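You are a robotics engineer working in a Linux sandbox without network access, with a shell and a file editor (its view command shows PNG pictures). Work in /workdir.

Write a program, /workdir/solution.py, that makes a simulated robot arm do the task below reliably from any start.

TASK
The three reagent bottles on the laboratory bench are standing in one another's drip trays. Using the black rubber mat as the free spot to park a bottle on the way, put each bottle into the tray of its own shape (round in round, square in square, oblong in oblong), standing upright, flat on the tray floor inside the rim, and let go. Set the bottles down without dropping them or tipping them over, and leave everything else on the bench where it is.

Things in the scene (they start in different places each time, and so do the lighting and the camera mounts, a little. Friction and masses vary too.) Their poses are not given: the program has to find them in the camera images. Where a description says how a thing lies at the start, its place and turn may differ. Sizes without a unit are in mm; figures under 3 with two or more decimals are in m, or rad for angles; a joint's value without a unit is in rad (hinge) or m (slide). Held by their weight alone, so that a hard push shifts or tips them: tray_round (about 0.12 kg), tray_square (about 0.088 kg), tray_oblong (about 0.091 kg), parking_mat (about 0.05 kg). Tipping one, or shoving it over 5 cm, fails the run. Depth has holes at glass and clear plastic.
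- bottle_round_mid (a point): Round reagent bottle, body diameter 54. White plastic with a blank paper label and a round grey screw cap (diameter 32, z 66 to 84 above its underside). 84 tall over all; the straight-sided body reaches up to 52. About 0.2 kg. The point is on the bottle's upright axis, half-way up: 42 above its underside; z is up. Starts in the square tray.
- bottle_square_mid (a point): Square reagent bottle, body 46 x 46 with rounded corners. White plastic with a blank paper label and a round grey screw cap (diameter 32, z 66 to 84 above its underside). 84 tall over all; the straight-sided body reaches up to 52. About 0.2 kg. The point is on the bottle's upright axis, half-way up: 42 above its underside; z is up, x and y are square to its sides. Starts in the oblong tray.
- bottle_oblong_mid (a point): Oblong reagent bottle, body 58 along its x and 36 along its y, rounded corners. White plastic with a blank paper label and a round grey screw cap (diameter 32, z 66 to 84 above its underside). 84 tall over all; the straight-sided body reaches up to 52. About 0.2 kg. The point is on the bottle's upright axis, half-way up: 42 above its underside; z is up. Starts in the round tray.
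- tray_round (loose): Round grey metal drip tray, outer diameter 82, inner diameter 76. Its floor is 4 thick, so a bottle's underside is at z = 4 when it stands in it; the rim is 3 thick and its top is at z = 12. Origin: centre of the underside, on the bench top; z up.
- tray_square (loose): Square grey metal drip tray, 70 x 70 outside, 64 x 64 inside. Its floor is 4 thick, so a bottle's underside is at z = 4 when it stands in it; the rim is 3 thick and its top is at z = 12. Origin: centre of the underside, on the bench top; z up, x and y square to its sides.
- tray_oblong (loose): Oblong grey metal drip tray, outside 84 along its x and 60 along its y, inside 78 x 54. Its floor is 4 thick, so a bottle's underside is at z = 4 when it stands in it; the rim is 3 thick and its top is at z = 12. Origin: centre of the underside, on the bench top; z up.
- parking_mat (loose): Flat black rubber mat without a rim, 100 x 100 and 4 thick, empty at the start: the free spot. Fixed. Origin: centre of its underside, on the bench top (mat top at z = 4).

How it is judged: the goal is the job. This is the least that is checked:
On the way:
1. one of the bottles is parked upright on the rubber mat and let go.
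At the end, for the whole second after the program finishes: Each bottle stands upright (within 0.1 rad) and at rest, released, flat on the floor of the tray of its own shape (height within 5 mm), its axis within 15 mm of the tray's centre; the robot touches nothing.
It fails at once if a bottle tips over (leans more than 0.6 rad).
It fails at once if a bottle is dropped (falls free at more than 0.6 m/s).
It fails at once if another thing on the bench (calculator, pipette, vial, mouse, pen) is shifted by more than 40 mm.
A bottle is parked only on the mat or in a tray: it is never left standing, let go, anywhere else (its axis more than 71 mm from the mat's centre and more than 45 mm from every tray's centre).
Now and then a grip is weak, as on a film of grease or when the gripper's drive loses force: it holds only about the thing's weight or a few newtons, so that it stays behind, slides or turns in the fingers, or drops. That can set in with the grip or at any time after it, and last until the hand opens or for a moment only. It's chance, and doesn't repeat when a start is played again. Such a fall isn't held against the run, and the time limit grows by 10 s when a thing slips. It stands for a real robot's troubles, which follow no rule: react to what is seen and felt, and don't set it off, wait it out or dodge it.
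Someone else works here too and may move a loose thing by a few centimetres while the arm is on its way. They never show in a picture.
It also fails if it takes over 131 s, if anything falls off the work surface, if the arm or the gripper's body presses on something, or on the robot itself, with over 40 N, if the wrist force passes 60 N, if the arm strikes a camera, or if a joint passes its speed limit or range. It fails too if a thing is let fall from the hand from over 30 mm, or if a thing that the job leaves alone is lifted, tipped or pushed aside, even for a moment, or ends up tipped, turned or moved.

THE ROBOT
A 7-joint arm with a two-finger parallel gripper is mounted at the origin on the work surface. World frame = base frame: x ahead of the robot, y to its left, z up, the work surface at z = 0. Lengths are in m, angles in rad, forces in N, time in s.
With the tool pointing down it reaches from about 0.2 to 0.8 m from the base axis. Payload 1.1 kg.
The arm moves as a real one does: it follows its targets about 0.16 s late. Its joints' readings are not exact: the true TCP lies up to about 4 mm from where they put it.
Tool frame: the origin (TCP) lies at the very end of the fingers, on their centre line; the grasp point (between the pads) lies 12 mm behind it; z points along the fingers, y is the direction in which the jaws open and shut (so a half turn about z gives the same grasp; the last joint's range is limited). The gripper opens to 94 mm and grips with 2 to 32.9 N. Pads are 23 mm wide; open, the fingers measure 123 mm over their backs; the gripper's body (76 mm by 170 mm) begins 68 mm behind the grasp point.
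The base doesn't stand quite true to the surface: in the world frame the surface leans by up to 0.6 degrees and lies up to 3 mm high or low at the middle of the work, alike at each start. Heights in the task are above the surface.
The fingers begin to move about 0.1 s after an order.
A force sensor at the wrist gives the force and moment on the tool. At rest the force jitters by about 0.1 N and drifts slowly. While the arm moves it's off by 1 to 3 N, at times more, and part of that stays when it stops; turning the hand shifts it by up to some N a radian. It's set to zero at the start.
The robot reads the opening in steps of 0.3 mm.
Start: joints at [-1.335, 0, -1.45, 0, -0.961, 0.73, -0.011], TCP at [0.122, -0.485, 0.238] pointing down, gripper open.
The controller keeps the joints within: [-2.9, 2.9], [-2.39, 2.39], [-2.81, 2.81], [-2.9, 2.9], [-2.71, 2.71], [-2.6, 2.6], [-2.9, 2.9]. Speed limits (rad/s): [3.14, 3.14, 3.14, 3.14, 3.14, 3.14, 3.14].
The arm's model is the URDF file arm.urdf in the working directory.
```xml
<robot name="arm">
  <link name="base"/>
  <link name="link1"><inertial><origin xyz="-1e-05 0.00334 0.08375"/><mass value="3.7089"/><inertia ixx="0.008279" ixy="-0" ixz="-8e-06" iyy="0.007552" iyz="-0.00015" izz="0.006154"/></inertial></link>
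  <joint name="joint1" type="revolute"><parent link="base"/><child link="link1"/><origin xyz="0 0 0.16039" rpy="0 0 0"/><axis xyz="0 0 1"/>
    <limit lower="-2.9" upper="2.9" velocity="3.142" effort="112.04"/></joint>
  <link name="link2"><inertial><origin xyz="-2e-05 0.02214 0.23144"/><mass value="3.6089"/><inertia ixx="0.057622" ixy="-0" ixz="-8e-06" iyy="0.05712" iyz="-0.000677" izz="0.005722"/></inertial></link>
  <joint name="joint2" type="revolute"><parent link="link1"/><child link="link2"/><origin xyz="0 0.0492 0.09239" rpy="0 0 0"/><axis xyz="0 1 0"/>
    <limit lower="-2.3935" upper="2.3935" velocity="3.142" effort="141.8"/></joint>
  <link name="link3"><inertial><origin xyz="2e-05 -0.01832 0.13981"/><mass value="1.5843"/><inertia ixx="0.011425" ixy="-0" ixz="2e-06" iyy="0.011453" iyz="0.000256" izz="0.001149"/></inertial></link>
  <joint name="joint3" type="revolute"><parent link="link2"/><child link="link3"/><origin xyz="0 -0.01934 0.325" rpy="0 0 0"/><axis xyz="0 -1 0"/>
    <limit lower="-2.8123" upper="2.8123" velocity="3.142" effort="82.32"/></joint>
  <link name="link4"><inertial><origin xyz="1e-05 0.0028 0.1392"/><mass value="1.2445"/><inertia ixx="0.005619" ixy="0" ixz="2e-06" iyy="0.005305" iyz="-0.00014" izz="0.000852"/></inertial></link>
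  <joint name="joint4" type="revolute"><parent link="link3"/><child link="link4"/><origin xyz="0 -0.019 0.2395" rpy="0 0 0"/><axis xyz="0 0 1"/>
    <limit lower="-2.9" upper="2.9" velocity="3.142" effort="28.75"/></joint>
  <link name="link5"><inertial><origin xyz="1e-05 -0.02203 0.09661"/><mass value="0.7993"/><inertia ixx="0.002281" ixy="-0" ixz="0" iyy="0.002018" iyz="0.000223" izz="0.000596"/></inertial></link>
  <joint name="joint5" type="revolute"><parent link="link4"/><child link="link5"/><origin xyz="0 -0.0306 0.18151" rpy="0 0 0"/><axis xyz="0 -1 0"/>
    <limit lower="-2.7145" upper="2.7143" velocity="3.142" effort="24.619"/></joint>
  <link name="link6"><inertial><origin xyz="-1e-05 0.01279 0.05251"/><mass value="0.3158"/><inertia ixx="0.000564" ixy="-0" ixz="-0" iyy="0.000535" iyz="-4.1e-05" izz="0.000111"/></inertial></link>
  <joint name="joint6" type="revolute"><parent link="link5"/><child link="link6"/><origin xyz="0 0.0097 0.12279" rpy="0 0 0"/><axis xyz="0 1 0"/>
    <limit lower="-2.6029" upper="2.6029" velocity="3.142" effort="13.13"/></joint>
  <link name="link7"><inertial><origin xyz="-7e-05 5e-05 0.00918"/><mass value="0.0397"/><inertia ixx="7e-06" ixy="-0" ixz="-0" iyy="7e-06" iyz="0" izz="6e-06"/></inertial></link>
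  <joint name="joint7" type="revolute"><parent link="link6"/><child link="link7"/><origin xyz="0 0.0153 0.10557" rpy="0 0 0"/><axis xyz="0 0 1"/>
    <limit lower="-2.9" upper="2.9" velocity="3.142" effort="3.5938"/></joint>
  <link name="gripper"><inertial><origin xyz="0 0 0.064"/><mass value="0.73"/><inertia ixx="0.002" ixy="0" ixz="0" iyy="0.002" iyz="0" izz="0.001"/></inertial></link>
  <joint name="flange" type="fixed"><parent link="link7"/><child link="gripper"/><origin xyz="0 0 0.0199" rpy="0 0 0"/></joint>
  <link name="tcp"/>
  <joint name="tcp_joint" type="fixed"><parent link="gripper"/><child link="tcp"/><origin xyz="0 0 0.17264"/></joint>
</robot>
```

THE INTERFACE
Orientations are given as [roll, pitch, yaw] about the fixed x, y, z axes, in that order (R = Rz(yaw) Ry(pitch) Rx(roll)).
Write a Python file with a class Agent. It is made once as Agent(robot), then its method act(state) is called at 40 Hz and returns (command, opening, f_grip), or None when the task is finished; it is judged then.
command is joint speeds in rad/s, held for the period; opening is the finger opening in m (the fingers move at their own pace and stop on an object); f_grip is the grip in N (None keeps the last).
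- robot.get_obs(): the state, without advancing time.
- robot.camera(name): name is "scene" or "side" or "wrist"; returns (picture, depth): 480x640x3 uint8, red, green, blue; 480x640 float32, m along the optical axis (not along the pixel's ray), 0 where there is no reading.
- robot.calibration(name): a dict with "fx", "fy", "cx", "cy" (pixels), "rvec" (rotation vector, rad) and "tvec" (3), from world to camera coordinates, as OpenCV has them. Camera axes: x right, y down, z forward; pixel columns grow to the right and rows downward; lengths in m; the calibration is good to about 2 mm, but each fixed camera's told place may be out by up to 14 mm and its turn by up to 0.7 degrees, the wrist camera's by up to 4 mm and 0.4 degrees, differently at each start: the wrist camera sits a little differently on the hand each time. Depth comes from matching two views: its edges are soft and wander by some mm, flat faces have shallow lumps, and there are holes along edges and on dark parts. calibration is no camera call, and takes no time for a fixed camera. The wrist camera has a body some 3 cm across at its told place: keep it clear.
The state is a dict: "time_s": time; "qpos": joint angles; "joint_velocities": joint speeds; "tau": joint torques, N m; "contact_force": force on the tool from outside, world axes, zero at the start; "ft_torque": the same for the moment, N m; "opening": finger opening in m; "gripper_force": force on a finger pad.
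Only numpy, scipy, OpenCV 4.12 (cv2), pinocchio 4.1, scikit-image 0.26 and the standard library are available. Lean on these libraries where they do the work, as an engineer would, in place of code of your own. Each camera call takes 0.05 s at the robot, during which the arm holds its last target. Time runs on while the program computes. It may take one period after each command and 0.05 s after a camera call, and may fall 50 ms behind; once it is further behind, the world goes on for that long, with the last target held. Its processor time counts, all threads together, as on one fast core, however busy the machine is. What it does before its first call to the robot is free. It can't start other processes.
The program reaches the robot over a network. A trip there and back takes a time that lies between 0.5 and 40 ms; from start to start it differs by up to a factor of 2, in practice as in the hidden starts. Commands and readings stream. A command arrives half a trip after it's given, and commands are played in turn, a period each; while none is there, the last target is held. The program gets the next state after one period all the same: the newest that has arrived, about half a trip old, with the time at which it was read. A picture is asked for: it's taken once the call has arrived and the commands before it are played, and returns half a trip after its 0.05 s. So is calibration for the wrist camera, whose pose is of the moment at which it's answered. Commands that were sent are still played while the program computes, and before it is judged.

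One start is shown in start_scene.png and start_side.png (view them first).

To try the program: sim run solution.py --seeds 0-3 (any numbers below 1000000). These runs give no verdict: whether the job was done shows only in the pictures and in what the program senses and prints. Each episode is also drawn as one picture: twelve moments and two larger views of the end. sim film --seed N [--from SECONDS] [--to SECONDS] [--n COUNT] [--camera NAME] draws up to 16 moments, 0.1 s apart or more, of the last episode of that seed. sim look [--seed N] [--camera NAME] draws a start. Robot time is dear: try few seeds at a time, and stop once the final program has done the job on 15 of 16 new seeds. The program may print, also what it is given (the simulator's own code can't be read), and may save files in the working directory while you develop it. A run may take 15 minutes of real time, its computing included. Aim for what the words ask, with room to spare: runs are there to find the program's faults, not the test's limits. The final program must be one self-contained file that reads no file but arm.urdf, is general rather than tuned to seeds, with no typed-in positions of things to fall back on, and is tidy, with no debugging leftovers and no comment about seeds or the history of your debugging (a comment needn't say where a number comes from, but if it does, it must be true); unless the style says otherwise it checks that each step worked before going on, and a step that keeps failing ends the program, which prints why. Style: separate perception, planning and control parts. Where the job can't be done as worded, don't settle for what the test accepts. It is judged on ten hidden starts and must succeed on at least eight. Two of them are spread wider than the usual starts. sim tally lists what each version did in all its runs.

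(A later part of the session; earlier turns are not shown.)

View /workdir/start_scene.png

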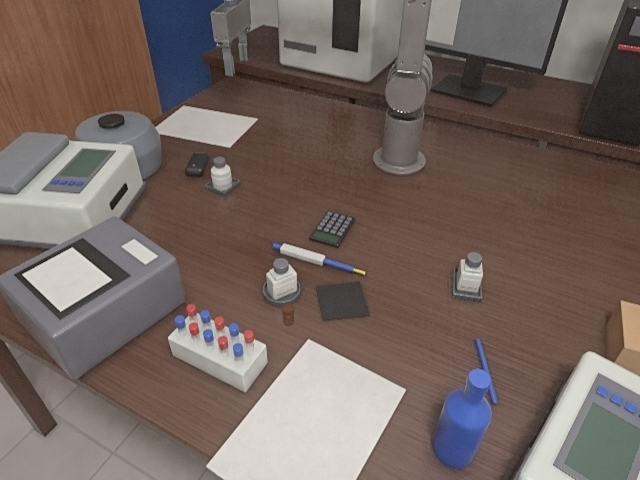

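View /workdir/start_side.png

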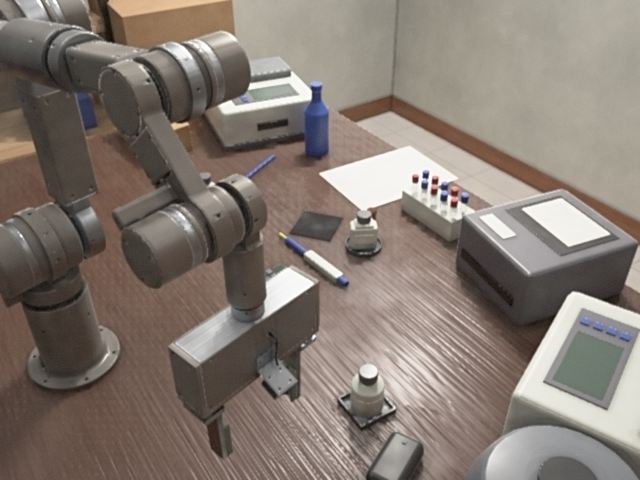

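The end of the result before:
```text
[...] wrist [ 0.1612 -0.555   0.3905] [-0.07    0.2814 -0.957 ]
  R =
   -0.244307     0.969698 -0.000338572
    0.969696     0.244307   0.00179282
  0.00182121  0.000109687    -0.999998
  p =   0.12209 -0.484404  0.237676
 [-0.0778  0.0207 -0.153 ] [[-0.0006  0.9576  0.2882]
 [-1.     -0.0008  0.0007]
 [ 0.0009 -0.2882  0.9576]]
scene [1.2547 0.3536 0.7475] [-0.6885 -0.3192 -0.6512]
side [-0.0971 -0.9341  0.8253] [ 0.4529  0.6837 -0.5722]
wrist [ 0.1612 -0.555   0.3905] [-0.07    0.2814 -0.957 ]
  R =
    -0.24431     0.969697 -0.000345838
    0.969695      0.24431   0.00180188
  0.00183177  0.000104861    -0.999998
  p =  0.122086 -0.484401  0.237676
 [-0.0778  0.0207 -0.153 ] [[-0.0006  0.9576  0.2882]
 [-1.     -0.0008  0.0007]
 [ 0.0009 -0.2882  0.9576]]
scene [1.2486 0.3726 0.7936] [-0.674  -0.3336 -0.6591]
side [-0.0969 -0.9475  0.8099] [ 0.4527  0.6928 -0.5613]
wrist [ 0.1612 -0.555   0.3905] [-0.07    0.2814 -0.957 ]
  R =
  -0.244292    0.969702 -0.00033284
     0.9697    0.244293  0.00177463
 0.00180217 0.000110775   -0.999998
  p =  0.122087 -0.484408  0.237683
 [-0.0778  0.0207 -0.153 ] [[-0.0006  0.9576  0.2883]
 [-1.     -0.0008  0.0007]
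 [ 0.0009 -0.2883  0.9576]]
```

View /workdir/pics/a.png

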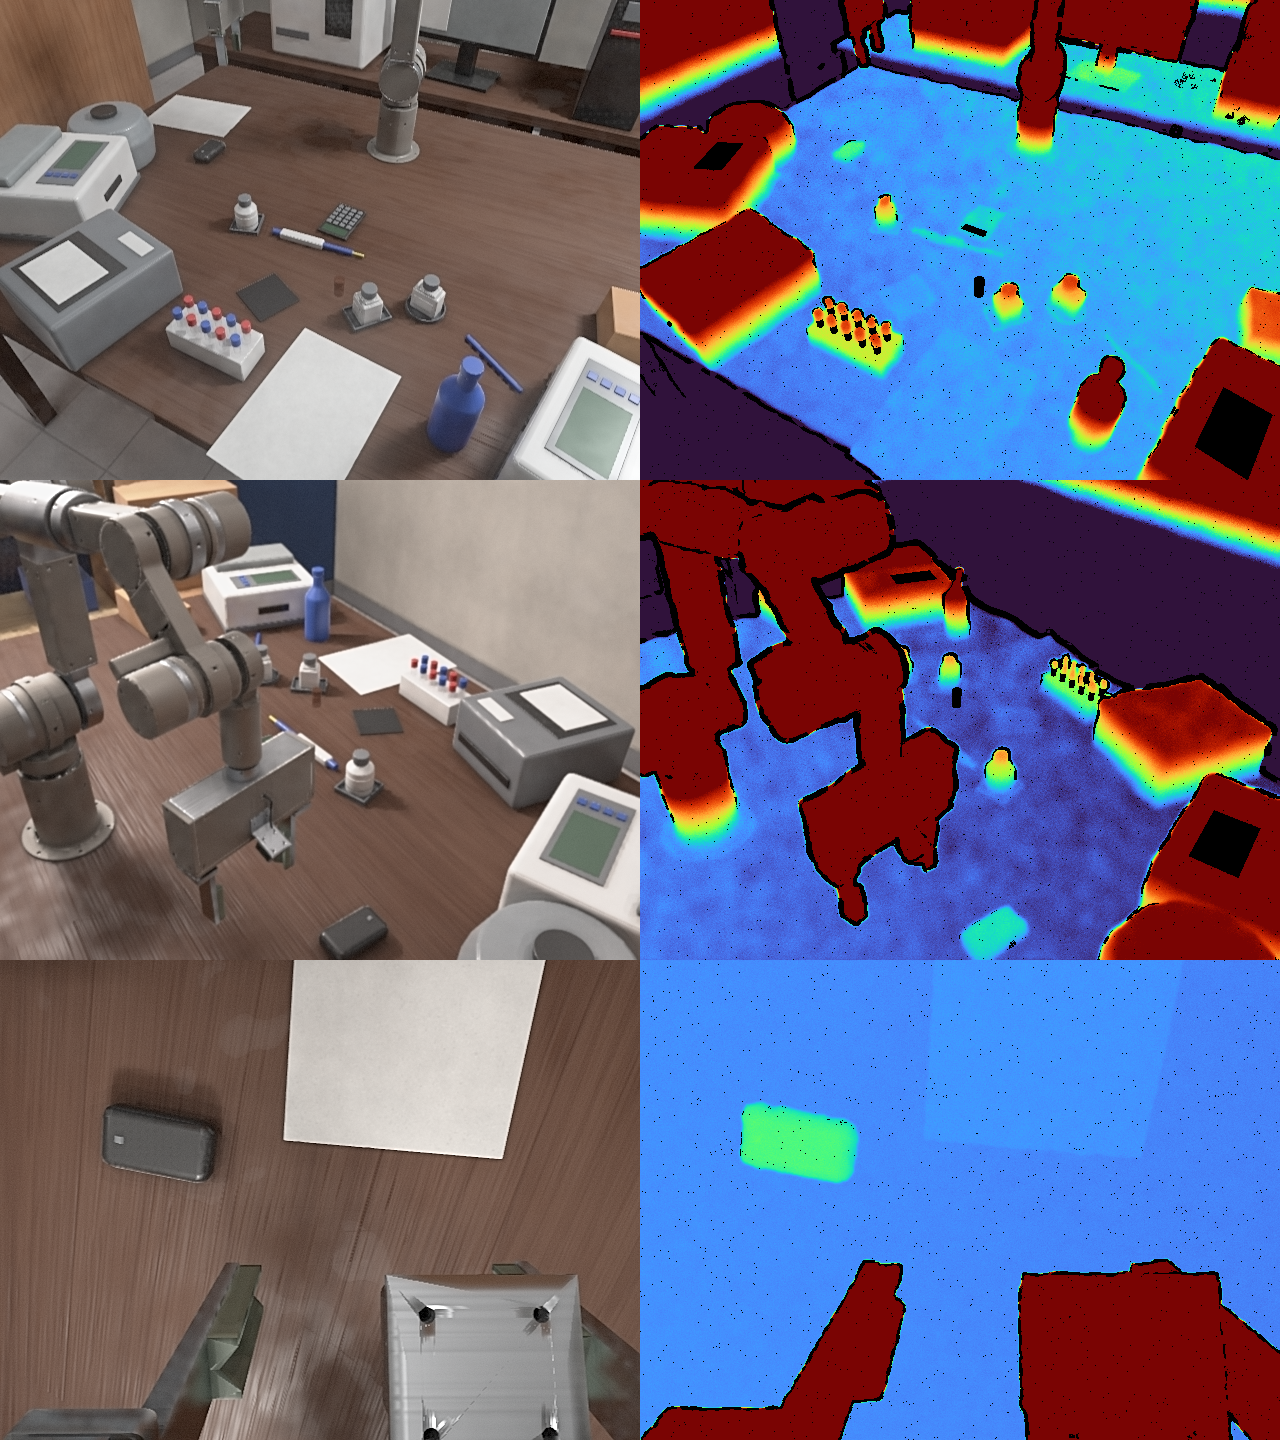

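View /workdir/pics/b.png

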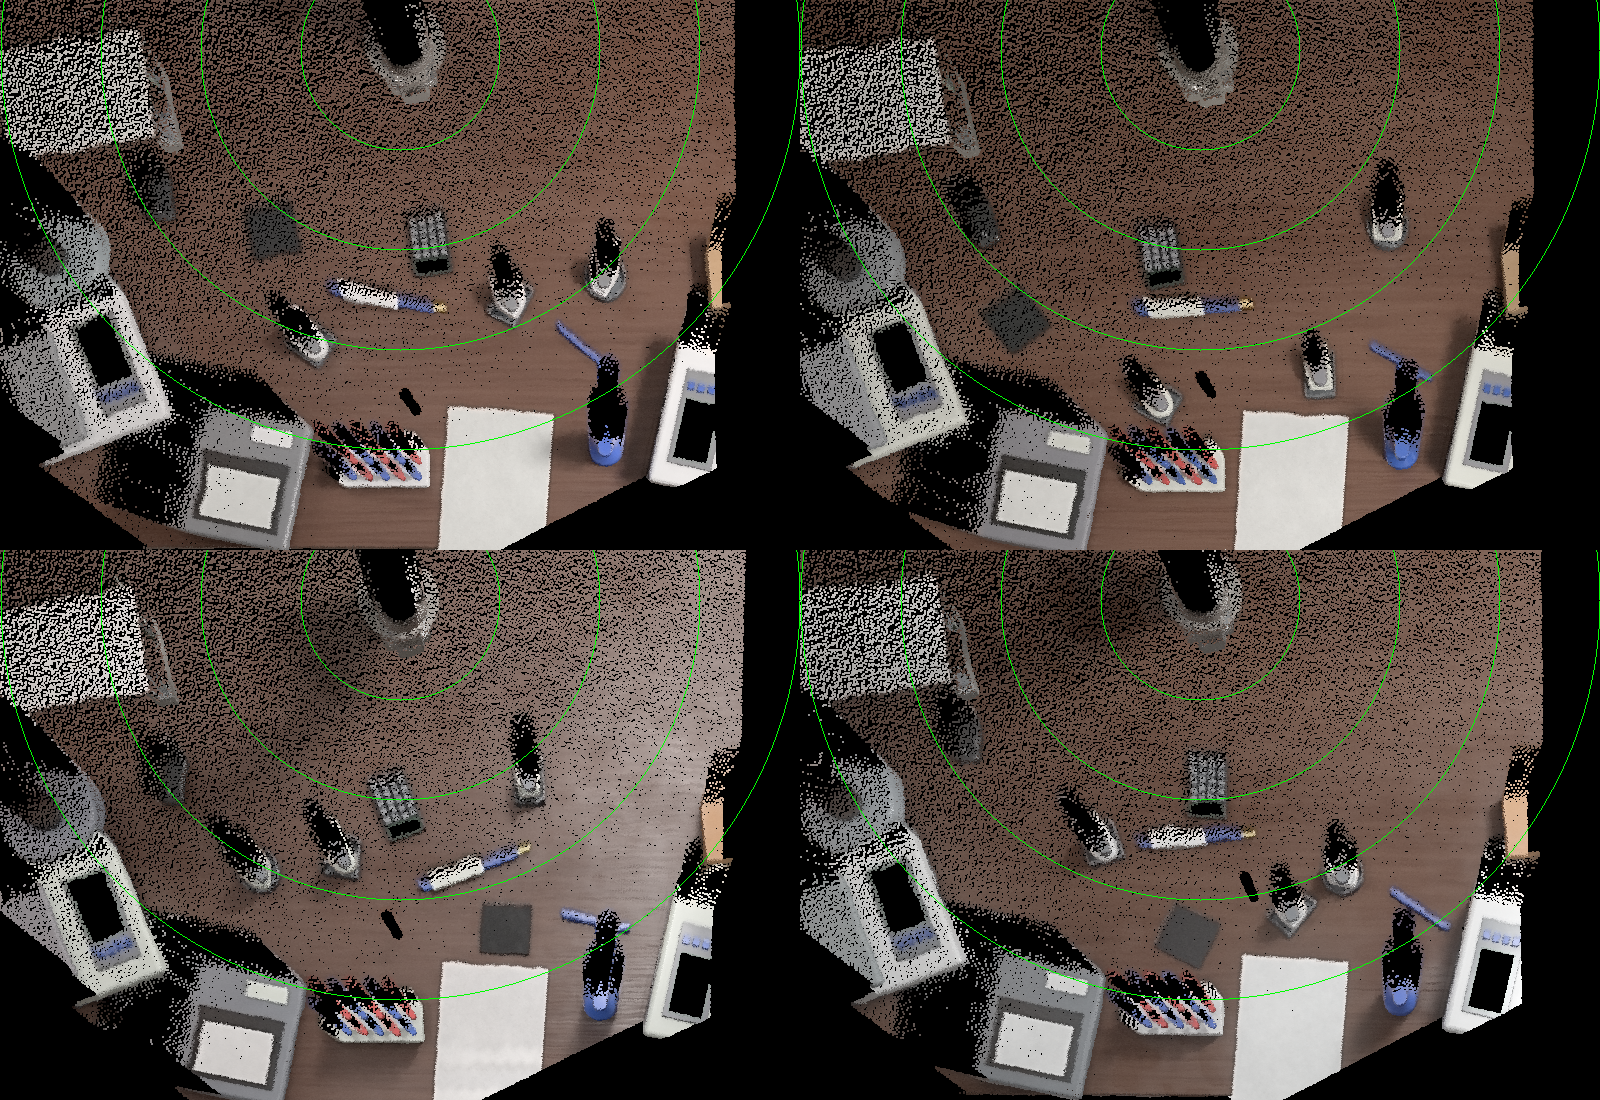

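```bash
cd /workdir; cat > dev/grab1.py <<'E'
import numpy as np, pickle, time, cv2, pinocchio as pin
from scipy import ndimage as ndi
from scipy.spatial.transform import Rotation as Rot
m=pin.buildModelFromUrdf('arm.urdf'); D=m.createData(); F=m.getFrameId('tcp')
QR=np.array([0,0,-1.45,0,-.96,.73,0]); W=np.array([0,1,1,3,1,1,0])
def fk(q):
    pin.framesForwardKinematics(m,D,q); return D.oMf[F].copy()
def ik(q,p,R):
    for _ in range(4):
        T=fk(q); e=np.r_[p-T.translation,pin.log3(R@T.rotation.T)]
        J=pin.computeFrameJacobian(m,D,q,F,pin.LOCAL_WORLD_ALIGNED); Ji=J.T@np.linalg.inv(J@J.T+1e-5*np.eye(6))
        q=q+Ji@e
    return q
def down(y): return Rot.from_euler('xyz',[np.pi,0,y]).as_matrix()
def cloud(de,c):
    R=cv2.Rodrigues(c['rvec'])[0]; v,u=np.mgrid[:480,:640]
    P=np.stack([(u-c['cx'])/c['fx']*de,(v-c['cy'])/c['fy']*de,de],-1)
    return (P-c['tvec'])@R
def bottles(de,c):
    P=cloud(de,c)[de>0]; r=np.hypot(P[:,0],P[:,1]); P=P[(r>.2)&(r<.9)&(P[:,0]>0)]
    A=np.c_[P[:,:2],np.ones(len(P))]; k=np.zeros(3)
    for t in (.04,.015,.008,.005):
        ok=abs(P[:,2]-A@k)<t; k=np.linalg.lstsq(A[ok],P[ok,2],rcond=None)[0]
    h=P[:,2]-A@k; P=P[h>.04]; h=h[h>.04]; ij=((P[:,:2]+1)/.008).astype(int); G=np.zeros((250,250),bool); G[tuple(ij.T)]=1
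    L,n=ndi.label(ndi.binary_dilation(G)); l=L[tuple(ij.T)]; out=[]
    for i in range(1,n+1):
        p=P[l==i]; hh=h[l==i]
        if len(p)>50 and .07<hh.max()<.11 and np.ptp(p[:,:2],axis=0).max()<.1: out.append(p[hh>.07,:2].mean(0))
    return sorted(out,key=lambda p:p[1])
class Agent:
    def __init__(s, robot):
        s.r=robot; s.g=s.run(); s.rec=[]; s.log=[]; s.op=.094
    def act(s, st):
        s.st=st; v=next(s.g,None); s.log.append((st,s.q.copy()))
        if v is None:
            pickle.dump((s.rec,s.log),open(f'/workdir/data/w_{time.time_ns()}.pkl','wb')); return None
        return v,s.op,25
    def shot(s,n,tag):
        im,de=s.r.camera(n); c=s.r.calibration(n); s.rec.append((tag,im,de,c,s.st)); return im,de,c
    def wait(s,t):
        for i in range(int(t*40)): yield np.zeros(7)
    def move(s,p,y,T,stop=None,lin=False):
        T0=fk(s.q); w=pin.log3(down(y)@T0.rotation.T); n=int(T*40)
        for i in range(1,n+1):
            u=i/n
            if not lin: u=u**3*(10-15*u+6*u*u)
            if stop and stop(): break
            q=ik(s.q,T0.translation+u*(p-T0.translation),pin.exp3(w*u)@T0.rotation); v=(q-s.q)*40; s.q=q; yield v
        yield from s.wait(.5)
    def run(s):
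        s.q=s.st['qpos'].copy(); im,de,c=s.shot('scene','scene'); B=bottles(de,c); print(B)
        for b in B:
            y=np.arctan2(b[1],b[0])+np.pi
            yield from s.move(np.r_[b,.15],y,1.8)
            im,de,c=s.shot('wrist','bottle')
        P=cloud(de,c)[de>0]; P=P[(np.linalg.norm(P[:,:2]-b,axis=1)<.06)&(P[:,2]<.11)]; top=np.percentile(P[:,2],98); b=P[P[:,2]>top-.005,:2].mean(0); print(b,top)
        yield from s.move(np.r_[b,.115],y,.8); s.shot('wrist','bottle')
        yield from s.move(np.r_[b,top-.018],y,.8); s.op=0; yield from s.wait(1.5)
        yield from s.move(np.r_[b,top+.03],y,.8); s.shot('wrist','held')
        yield from s.move(np.r_[b+.07*np.array([np.cos(y),np.sin(y)]),top+.04],y,.8); s.shot('wrist','tray'); s.shot('scene','scene'); s.shot('side','side')
        yield from s.move(np.r_[b,top+.01],y,.8)
        yield from s.move(np.r_[b,top-.012],y,.8); f0=s.st['contact_force'][2]
        yield from s.move(np.r_[b,top-.024],y,1.5,lambda:s.st['contact_force'][2]>f0+4,True); s.op=.094; yield from s.wait(1)
        yield from s.move(np.r_[b,.15],y,.8)
E
sim run dev/grab1.py --seeds 3-4
```

```text
seed 3: ran (21.77 s, 0.06 s of it while the program computed)
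  peaks (forces smoothed over 0.04 s; joint_speed as a share of its limit): {'wrist_N': 6.3, 'joint_speed': 0.46}; upsets: ['parking_mat was moved 25 mm at 1.0 s']
  printed:
    [array([ 0.70833718, -0.07839068]), array([0.65781068, 0.23898187]), array([0.36130628, 0.37432732])]
    [0.3570278  0.37773226] 0.09366284035725003
seed 4: ran (21.89 s, 0.06 s of it while the program computed)
  peaks (forces smoothed over 0.04 s; joint_speed as a share of its limit): {'wrist_N': 7.7, 'joint_speed': 0.26}
  printed:
    [array([ 0.51697288, -0.32979664]), array([ 0.60684951, -0.04490006]), array([0.59997762, 0.2278586 ])]
    [0.60210439 0.23291396] 0.0875289197865959
seed 3 drawn, picture: /workdir/pics/film_6_3.png
seed 4 drawn, picture: /workdir/pics/film_6_4.png
2 run
```

```bash
cd /workdir; cat > dev/v1.py <<'E'
import sys; sys.path.insert(0,'dev')
from grab1 import *
import glob
np.set_printoptions(precision=4,suppress=True,linewidth=200)
for k,f in enumerate(sorted(glob.glob('data/w_*'))):
    rec,log=pickle.load(open(f,'rb')); rows=[]
    for tag,im,de,c,st in rec:
        if tag in('scene','side'): continue
        P=cloud(de,c); h=cv2.applyColorMap(np.clip((P[...,2]+.005)/(.1 if tag=='bottle' else .03)*255,0,255).astype(np.uint8),cv2.COLORMAP_TURBO); h[de==0]=0
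        rows.append(np.vstack([im[40:380,200:520,::-1],h[40:380,200:520]]))
    cv2.imwrite(f'pics/a{k}.png',np.hstack(rows))
    if k==0:
      for st,q in log[280::6]:
        print(round(st['time_s'],2),fk(q).translation,(fk(st['qpos']).translation-fk(q).translation)*1e3,st['contact_force'].round(2),round(st['opening'],4),round(st['gripper_force'],1))
E
python3 dev/v1.py
```

View /workdir/pics/a0.png

View /workdir/pics/a1.png

View /workdir/pics/film_6_3.png

```text
7.28 [0.3612 0.3744 0.149 ] [0.6228 0.2768 1.8459] [-2.27 -0.71 -0.29] 0.0939 0.0
7.42 [0.3603 0.3751 0.1421] [ 1.3723 -0.4841  7.9456] [-2.22 -0.7  -0.04] 0.0939 0.0
7.58 [0.3589 0.3762 0.1305] [ 1.0427 -1.6699 15.1889] [-2.06 -1.2  -0.31] 0.0939 0.0
7.72 [0.3576 0.3773 0.1199] [ 1.8114 -0.6793 16.6691] [-2.18 -1.33 -0.02] 0.0939 0.0
7.88 [0.3571 0.3777 0.1152] [ 0.7986 -0.4202  8.5204] [-2.1  -1.18 -0.01] 0.0939 0.0
8.03 [0.357  0.3777 0.115 ] [0.1155 0.0282 2.0703] [-2.28 -0.69  0.16] 0.0939 0.0
8.18 [0.357  0.3777 0.115 ] [0.3663 0.4659 1.1348] [-2.13 -0.97 -0.43] 0.0939 0.0
8.32 [0.357  0.3777 0.115 ] [0.4665 0.5758 1.0946] [-2.33 -0.96 -0.58] 0.0939 0.0
8.47 [0.357  0.3777 0.115 ] [0.48   0.5789 1.0252] [-2.23 -1.12 -0.29] 0.0939 0.0
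8.68 [0.357  0.3777 0.1121] [0.4942 0.595  3.8069] [-2.2  -0.82 -0.47] 0.0939 0.0
8.82 [0.357  0.3777 0.1021] [ 0.5955  0.6979 11.2299] [-2.58 -0.72 -0.28] 0.0939 0.0
8.97 [0.357  0.3777 0.0886] [ 0.5647  0.6788 15.7511] [-1.32 -1.    0.04] 0.0939 0.0
9.12 [0.357  0.3777 0.0785] [ 0.2792  0.3748 12.5956] [-1.88 -1.21 -0.38] 0.0939 0.0
9.28 [0.357  0.3777 0.0757] [0.0478 0.1381 4.8316] [-2.56 -1.17 -0.74] 0.0939 0.0
9.43 [0.357  0.3777 0.0757] [0.1961 0.2962 1.0469] [-2.46 -0.81 -0.37] 0.0939 0.0
9.57 [0.357  0.3777 0.0757] [0.5187 0.6188 0.952 ] [-2.16 -0.77 -0.18] 0.0939 0.0
9.72 [0.357  0.3777 0.0757] [0.5478 0.6539 0.956 ] [-2.24 -0.83 -0.2 ] 0.0939 0.0
9.88 [0.357  0.3777 0.0757] [0.5488 0.6532 0.9506] [-2.44 -0.9  -0.31] 0.0939 0.0
10.03 [0.357  0.3777 0.0757] [0.5391 0.649  0.9526] [-2.14 -1.02 -0.23] 0.0814 0.0
10.18 [0.357  0.3777 0.0757] [0.5546 0.6453 0.9528] [-2.29 -0.66 -0.21] 0.0519 0.0
10.32 [0.357  0.3777 0.0757] [0.8545 0.3341 0.9497] [-2.51 -0.93 -0.44] 0.0313 25.0
10.47 [0.357  0.3777 0.0757] [0.8521 0.3385 0.9541] [-2.44 -1.18 -0.57] 0.0313 25.0
10.62 [0.357  0.3777 0.0757] [0.8544 0.3396 0.9546] [-2.23 -0.95 -0.7 ] 0.0313 25.0
10.78 [0.357  0.3777 0.0757] [0.8546 0.3426 0.9558] [-2.4  -1.01 -0.47] 0.0313 25.0
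10.93 [0.357  0.3777 0.0757] [0.8517 0.3234 0.9306] [-1.99 -0.81  2.44] 0.0313 25.0
11.07 [0.357  0.3777 0.0757] [0.8479 0.3189 0.9261] [-1.85 -0.9   2.33] 0.0313 25.0
11.22 [0.357  0.3777 0.0757] [0.8514 0.3172 0.9261] [-1.93 -0.72  2.44] 0.0313 25.0
11.38 [0.357  0.3777 0.076 ] [0.8482 0.3235 0.586 ] [-1.96 -0.74  2.41] 0.0313 25.0
11.53 [0.357  0.3777 0.0823] [ 0.847   0.3193 -5.7589] [-1.73 -0.88  2.36] 0.0313 25.0
11.68 [0.357  0.3777 0.0969] [ -0.1302  -0.6812 -20.2176] [-1.7  -0.47 -2.86] 0.0313 25.0
11.82 [0.357  0.3777 0.1128] [ -2.4335  -3.0648 -25.1946] [-2.35 -1.03 -3.87] 0.0313 25.0
11.97 [0.357  0.3777 0.1222] [  0.3247  -0.2252 -13.5802] [-2.1  -0.68 -2.92] 0.0313 25.0
12.12 [0.357  0.3777 0.1237] [ 0.9821  0.4574 -2.5627] [-2.04 -0.61 -2.38] 0.0313 25.0
12.28 [0.357  0.3777 0.1237] [0.7104 0.1745 0.2049] [-2.02 -0.77 -2.71] 0.0313 25.0
12.43 [0.357  0.3777 0.1237] [ 0.5009 -0.0428  0.2939] [-2.08 -1.17 -2.78] 0.0313 25.0
12.57 [0.357  0.3777 0.1237] [0.5978 0.066  0.4794] [-2.   -0.72 -2.68] 0.0313 25.0
12.78 [0.3556 0.3762 0.124 ] [2.1024 1.6147 0.2778] [-2.15 -0.91 -3.07] 0.0313 25.0
12.93 [0.3461 0.3664 0.1259] [11.3828 11.2338  1.0696] [-1.39 -0.01 -3.24] 0.0313 25.0
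13.08 [0.3299 0.3496 0.1292] [20.0956 20.2517  0.7214] [-1.87 -0.45 -2.86] 0.0313 25.0
13.23 [0.3152 0.3344 0.1323] [19.1684 19.274   0.2079] [-2.53 -1.28 -2.9 ] 0.0313 25.0
13.38 [0.3088 0.3277 0.1336] [10.9224 10.7251  2.5511] [-1.99 -1.58 -2.1 ] 0.0313 25.0
13.53 [0.3084 0.3274 0.1337] [3.4416 2.9639 3.5424] [-2.43 -0.97 -3.09] 0.0313 25.0
13.68 [0.3084 0.3274 0.1337] [1.4338 0.8734 1.8182] [-1.88 -0.76 -2.67] 0.0313 25.0
13.83 [0.3084 0.3274 0.1337] [1.0098 0.4465 1.1068] [-1.93 -0.57 -2.44] 0.0313 25.0
13.98 [0.3084 0.3274 0.1337] [0.8289 0.2514 0.833 ] [-2.33 -0.59 -2.61] 0.0313 25.0
14.29 [0.312  0.3311 0.1315] [-3.2142 -3.1887  2.8199] [-1.9  -0.55 -2.71] 0.0313 25.0
14.44 [0.3244 0.3439 0.1238] [-15.2389 -15.6451   8.4039] [-3.09 -1.62 -2.63] 0.0313 25.0
14.59 [0.3411 0.3612 0.1135] [-19.887  -20.4601  11.8383] [-2.33 -1.12 -2.33] 0.0313 25.0
14.74 [0.3535 0.374  0.1059] [-16.7872 -17.227    9.3905] [-2.72  0.02 -2.48] 0.0313 25.0
14.89 [0.357  0.3777 0.1037] [-7.5342 -7.6335  2.8619] [-2.19 -0.44 -2.82] 0.0313 25.0
15.04 [0.357  0.3777 0.1037] [-1.8268 -1.7072  0.1495] [-2.46 -1.19 -2.86] 0.0313 25.0
15.19 [0.357  0.3777 0.1037] [-0.2891 -0.1196  0.9802] [-1.81 -0.91 -2.6 ] 0.0313 25.0
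15.34 [0.357  0.3777 0.1037] [0.1409 0.3218 1.1884] [-2.17 -0.98 -2.31] 0.0313 25.0
15.49 [0.357  0.3777 0.1035] [0.2492 0.4353 1.119 ] [-2.3  -1.14 -2.89] 0.0313 25.0
15.64 [0.357  0.3777 0.1006] [0.3216 0.5166 3.7767] [-1.91 -0.83 -2.44] 0.0313 25.0
15.79 [0.357  0.3777 0.0939] [0.7433 0.9498 9.3459] [-1.98 -1.15 -2.47] 0.0313 25.0
15.94 [0.357  0.3777 0.0866] [ 2.9637  3.2451 13.0242] [-1.67 -0.74 -2.19] 0.0313 25.0
16.09 [0.357  0.3777 0.0823] [1.3059 1.5347 7.9119] [-2.73 -0.92 -3.41] 0.0313 25.0
16.24 [0.357  0.3777 0.0817] [0.55   0.7448 2.5624] [-1.84 -0.76 -2.53] 0.0313 25.0
16.39 [0.357  0.3777 0.0817] [0.5098 0.707  1.1749] [-2.26 -0.98 -2.33] 0.0313 25.0
16.54 [0.357  0.3777 0.0817] [0.5193 0.7155 1.0144] [-2.32 -0.91 -2.36] 0.0313 25.0
16.69 [0.357  0.3777 0.0817] [0.4535 0.6482 0.9023] [-2.3  -0.94 -2.71] 0.0313 25.0
16.84 [0.357  0.3777 0.0807] [0.4318 0.6241 1.8363] [-2.17 -0.69 -2.56] 0.0313 25.0
16.99 [0.357  0.3777 0.0795] [0.4435 0.6388 2.5647] [-2.22 -0.81 -2.21] 0.0313 25.0
17.14 [0.357  0.3777 0.0783] [0.4019 0.5888 2.145 ] [-2.01 -0.33 -2.82] 0.0313 25.0
17.29 [0.357  0.3777 0.0771] [0.3692 0.5647 2.0699] [-1.84 -0.69 -2.56] 0.0313 25.0
17.44 [0.357  0.3777 0.0759] [0.3929 0.5856 2.1357] [-2.35 -0.5  -2.2 ] 0.0313 25.0
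17.59 [0.357  0.3777 0.0747] [0.3969 0.5891 2.1609] [-1.87 -0.53 -2.64] 0.0313 25.0
17.74 [0.357  0.3777 0.0743] [0.538  0.724  2.3219] [-3.04 -1.49  3.37] 0.0313 25.0
17.89 [0.357  0.3777 0.0743] [0.8233 1.0248 2.3071] [-3.15 -2.23  5.88] 0.0313 25.0
18.04 [0.357  0.3777 0.0743] [0.8313 1.0327 2.3057] [-3.16 -2.14  5.72] 0.0313 25.0
18.19 [0.357  0.3777 0.0743] [0.8271 1.0262 2.3053] [-3.04 -2.07  5.72] 0.0313 25.0
18.34 [0.357  0.3777 0.0743] [1.1849 1.405  1.581 ] [-1.59 -0.36 -0.22] 0.0396 0.0
18.49 [0.357  0.3777 0.0743] [0.6315 0.8372 0.4306] [-1.79 -1.25 -0.34] 0.0685 0.0
18.64 [0.357  0.3777 0.0743] [0.6346 0.8356 0.4175] [-1.86 -1.12 -0.43] 0.0918 0.0
18.79 [0.357  0.3777 0.0743] [0.6354 0.8352 0.4144] [-1.77 -0.78 -0.53] 0.0939 0.0
18.94 [0.357  0.3777 0.0743] [0.6432 0.8332 0.4187] [-1.67 -1.09 -0.19] 0.0939 0.0
19.09 [0.357  0.3777 0.0743] [0.6383 0.8322 0.4187] [-1.8  -1.01 -0.38] 0.0939 0.0
19.24 [0.357  0.3777 0.0755] [ 0.6361  0.8344 -0.8022] [-1.78 -0.94 -0.32] 0.0939 0.0
19.39 [0.357  0.3777 0.0879] [  0.6323   0.8362 -13.2179] [-1.72 -1.08 -0.49] 0.0939 0.0
19.54 [0.357  0.3777 0.1121] [ -2.5214  -2.4365 -33.6084] [-1.59 -1.13 -1.58] 0.0939 0.0
19.69 [0.357  0.3777 0.1364] [ -0.7726  -0.6178 -31.708 ] [-1.59 -0.35 -0.04] 0.0939 0.0
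19.84 [0.357  0.3777 0.1488] [  0.8205   1.0246 -16.0868] [-1.38 -1.16  0.21] 0.0939 0.0
19.99 [0.357  0.3777 0.15  ] [ 0.971   1.1753 -2.2498] [-2.06 -0.5   0.15] 0.0939 0.0
20.14 [0.357  0.3777 0.15  ] [0.3494 0.5494 0.2276] [-2.34 -0.81 -0.86] 0.0939 0.0
20.29 [0.357  0.3777 0.15  ] [0.1147 0.2923 0.288 ] [-2.42 -0.86 -0.58] 0.0939 0.0
20.44 [0.357  0.3777 0.15  ] [0.2001 0.3882 0.4858] [-2.5  -0.75 -0.52] 0.0939 0.0
```

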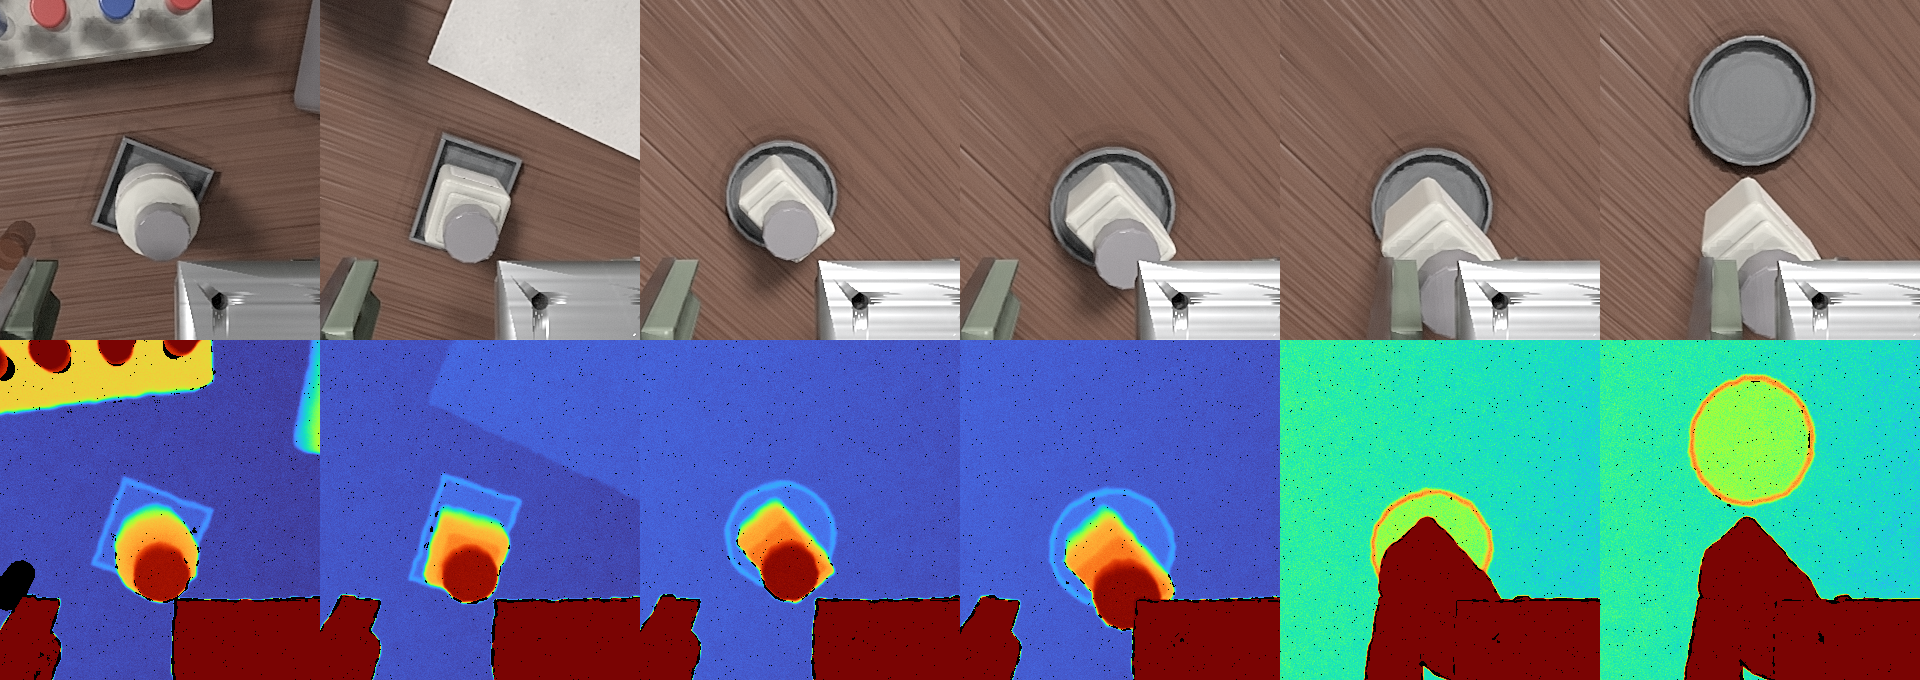

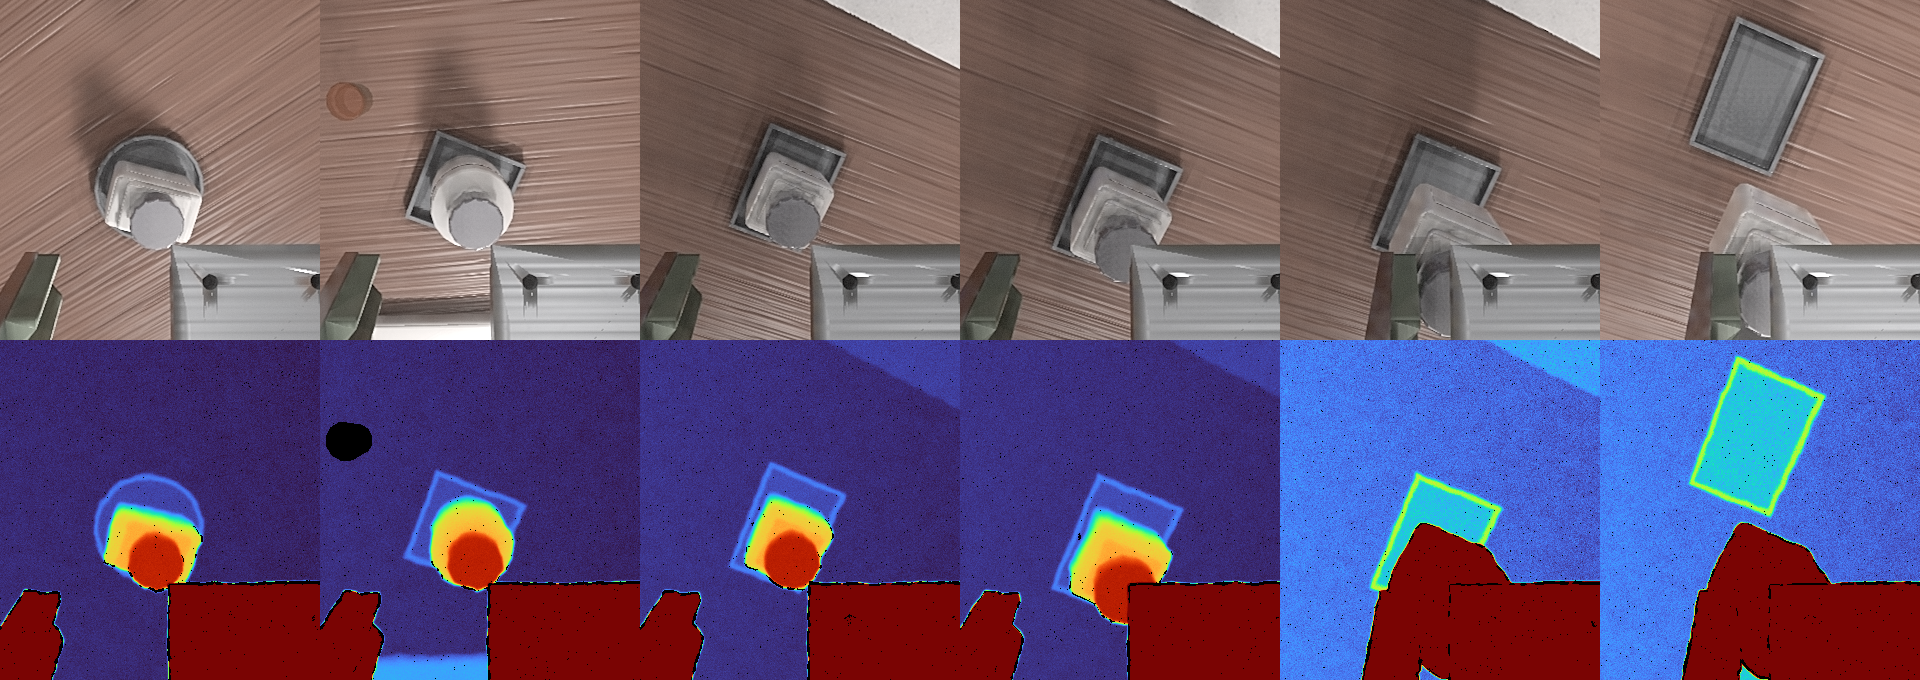

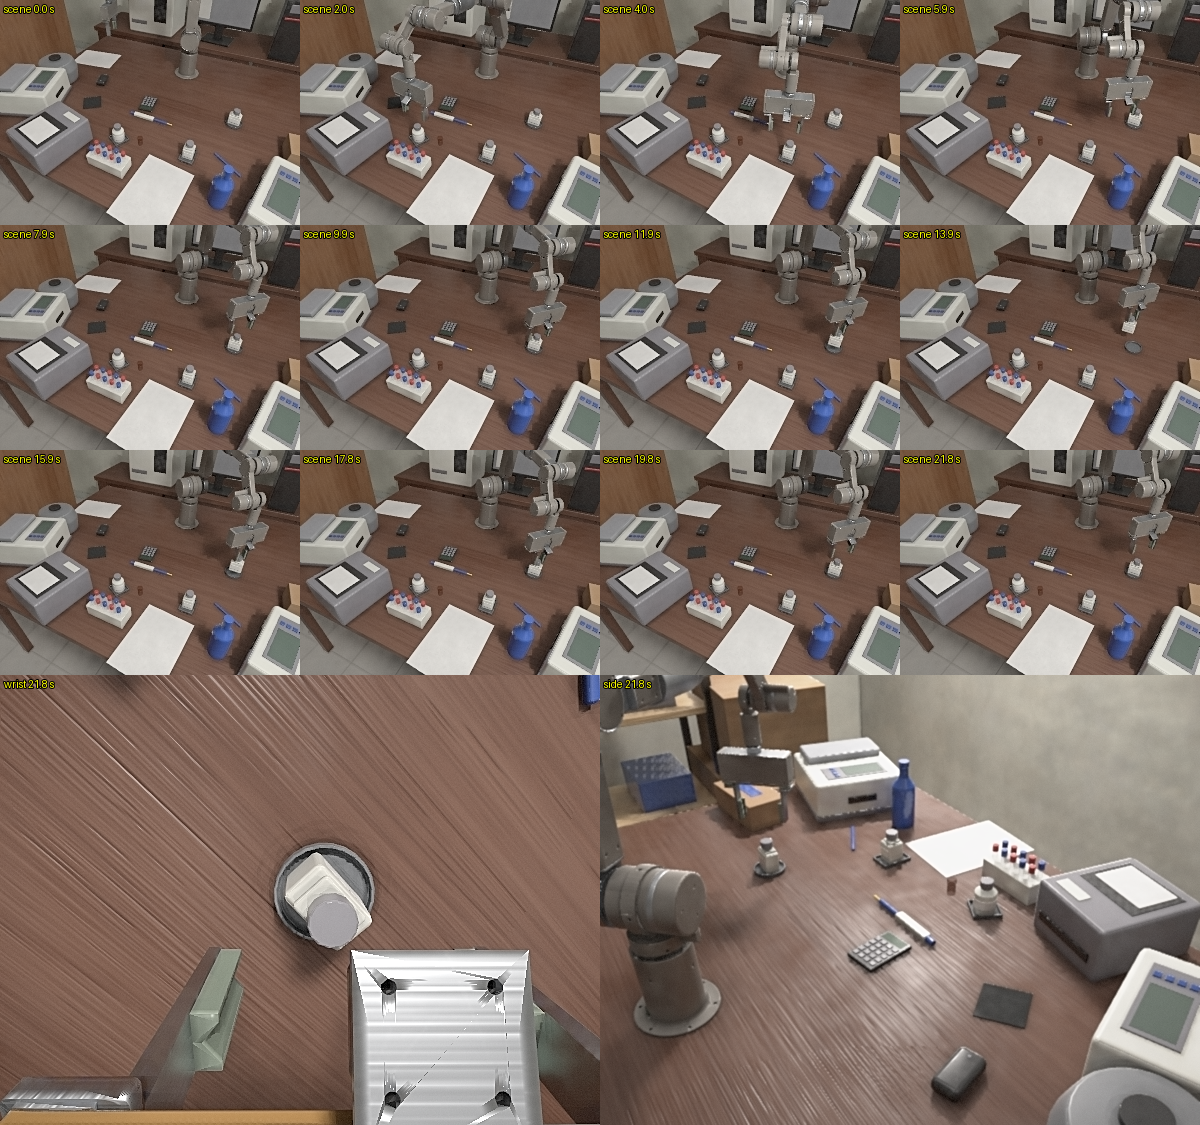

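```bash
cd /workdir; cat > dev/v2.py <<'E'
import sys; sys.path.insert(0,'dev')
from grab1 import *
import glob
from scipy.optimize import least_squares
np.set_printoptions(precision=4,suppress=True,linewidth=200)
def plot(x,y,s=6,o=(250,580),sz=(600,500)):
    I=np.full(sz+(3,),255,np.uint8)
    for k in range(-200,200,10):
        cv2.line(I,(0,int(o[1]-k*s)),(2000,int(o[1]-k*s)),(200,200,200) if k%50 else (0,0,255)); cv2.line(I,(int(o[0]+k*s),0),(int(o[0]+k*s),2000),(200,200,200) if k%50 else (0,0,255))
    u=(o[0]+x*1e3*s).astype(int); v=(o[1]-y*1e3*s).astype(int); k=(u>=0)&(u<sz[1])&(v>=0)&(v<sz[0]); I[v[k],u[k]]=0; return I
def sd(p,a,b,r):
    q=np.abs(p)-[a-r,b-r]; return np.linalg.norm(np.maximum(q,0),axis=1)+np.minimum(q.max(1),0)-r
rec,log=pickle.load(open(sorted(glob.glob('data/w_*'))[0],'rb')); ims=[]
for (tag,im,de,c,st),S in zip(rec[1:4],[(.027,.027,.027),(.023,.023,.005),(.029,.018,.005)]):
    T=fk(st['qpos']); P=cloud(de,c)[de>0]; P=P[(np.linalg.norm(P[:,:2]-T.translation[:2],axis=1)<.09)&(P[:,2]<.12)]
    z0=np.percentile(P[:,2],30); A=np.c_[P[:,:2],np.ones(len(P))]; ok=abs(P[:,2]-z0)<.002; k=np.linalg.lstsq(A[ok],P[ok,2],rcond=None)[0]; P[:,2]-=A@k; print(z0,k,P[ok,2].std())
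    c0=P[P[:,2]>.084,:2].mean(0); P[:,:2]-=c0; P=P[np.linalg.norm(P[:,:2],axis=1)<.06]; P[:,2]-=.004
    w=P[(P[:,2]>.015)&(P[:,2]<.048),:2]
    R=lambda a:np.array([[np.cos(a),-np.sin(a)],[np.sin(a),np.cos(a)]])
    a=min(np.arange(0,3.14,.01),key=lambda a:abs(sd(w@R(a),*S)).mean()); p=P[:,:2]@R(a)
    ims.append(plot(sd(p,*S),P[:,2]))
    if S[0]!=.027:
        k=(P[:,2]>.015)&(P[:,2]<.054)|(P[:,2]>.059); ims.append(plot(p[k,0],p[k,1],o=(250,300)))
Q=(cloud(de,c)[de>0]-T.translation)@T.rotation; Q=Q[Q[:,2]<.02]
ims.append(np.vstack([plot(Q[:,0],-Q[:,2],2.5,(250,290),(300,500)),plot(Q[:,1],-Q[:,2],2.5,(250,290),(300,500))]))
cv2.imwrite('pics/a.png',np.vstack([np.hstack(ims[:3]),np.hstack(ims[3:])]))
for f in sorted(glob.glob('data/w_*')):
  rec,log=pickle.load(open(f,'rb'))
  for tag,im,de,c,st in rec[1:5]:
    T=fk(st['qpos']);Q=(cloud(de,c)[de>0]-T.translation)@T.rotation; Q=Q[(Q[:,2]<.02)&(Q[:,2]>-.02)&(Q[:,1]<0)]; print(np.percentile(Q,[1,50,99],axis=0).T.ravel())
E
python3 dev/v2.py
```

View /workdir/pics/a.png

```text
0.0022447546172961134 [-0.0012  0.0069  0.0038] 0.0006917547632534896
0.003486630770190668 [-0.0018  0.0076  0.003 ] 0.0007204814234780872
0.004846502399469783 [-0.0057  0.0072  0.0044] 0.0006846300201492654
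[-0.0821 -0.0124  0.0844 -0.1184 -0.1037 -0.0007 -0.0173  0.0125  0.02  ]
[-0.0159 -0.0001  0.0839 -0.1171 -0.0645 -0.0015 -0.0195 -0.0008  0.0194]
[-0.0164 -0.0057  0.0866 -0.1113 -0.0585 -0.0006 -0.0196 -0.0057  0.018 ]
[-0.0154 -0.0012  0.0845 -0.1129 -0.0499 -0.0001 -0.0185  0.0023  0.0197]
[-0.0076  0.0203  0.0686 -0.1272 -0.0865 -0.0007 -0.0192 -0.0042  0.0161]
[-0.0233  0.0089  0.0808 -0.123  -0.0836 -0.0099 -0.0194 -0.0044  0.0175]
[-0.023   0.0036  0.0872 -0.1248 -0.0802 -0.0053 -0.0197 -0.0071  0.0167]
[-0.0236 -0.0003  0.0664 -0.1015 -0.0737 -0.0002 -0.0198 -0.006   0.0199]
```

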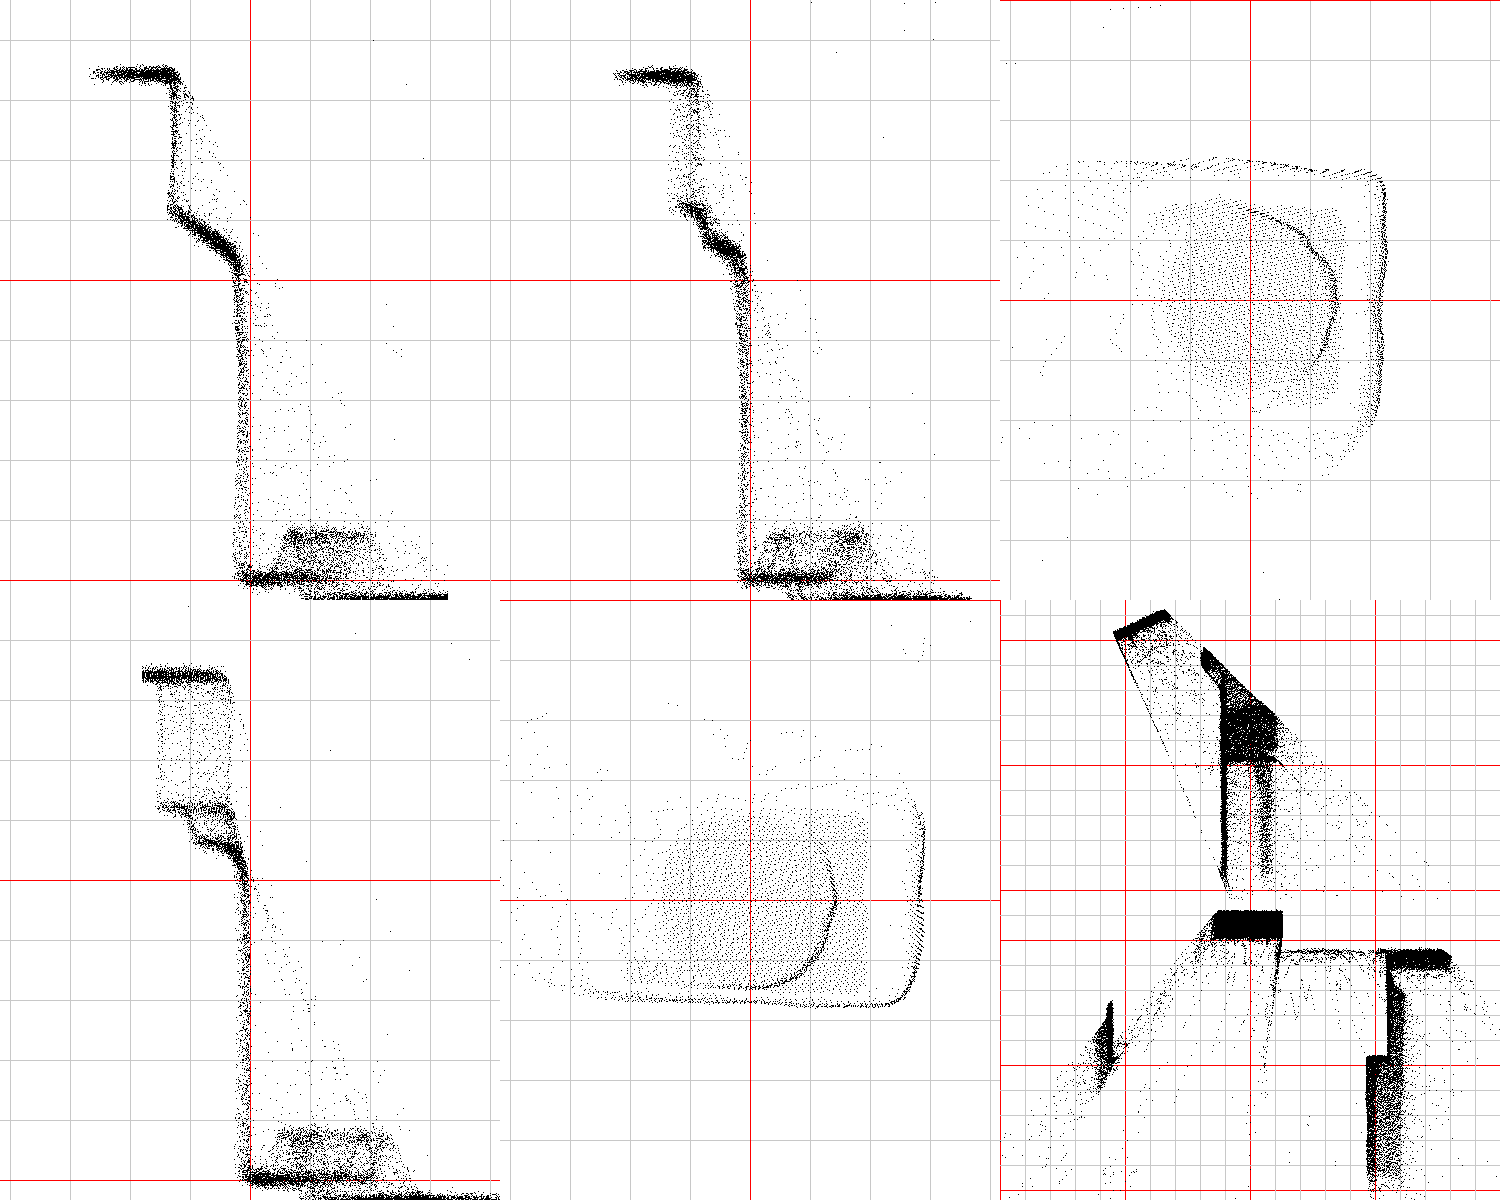

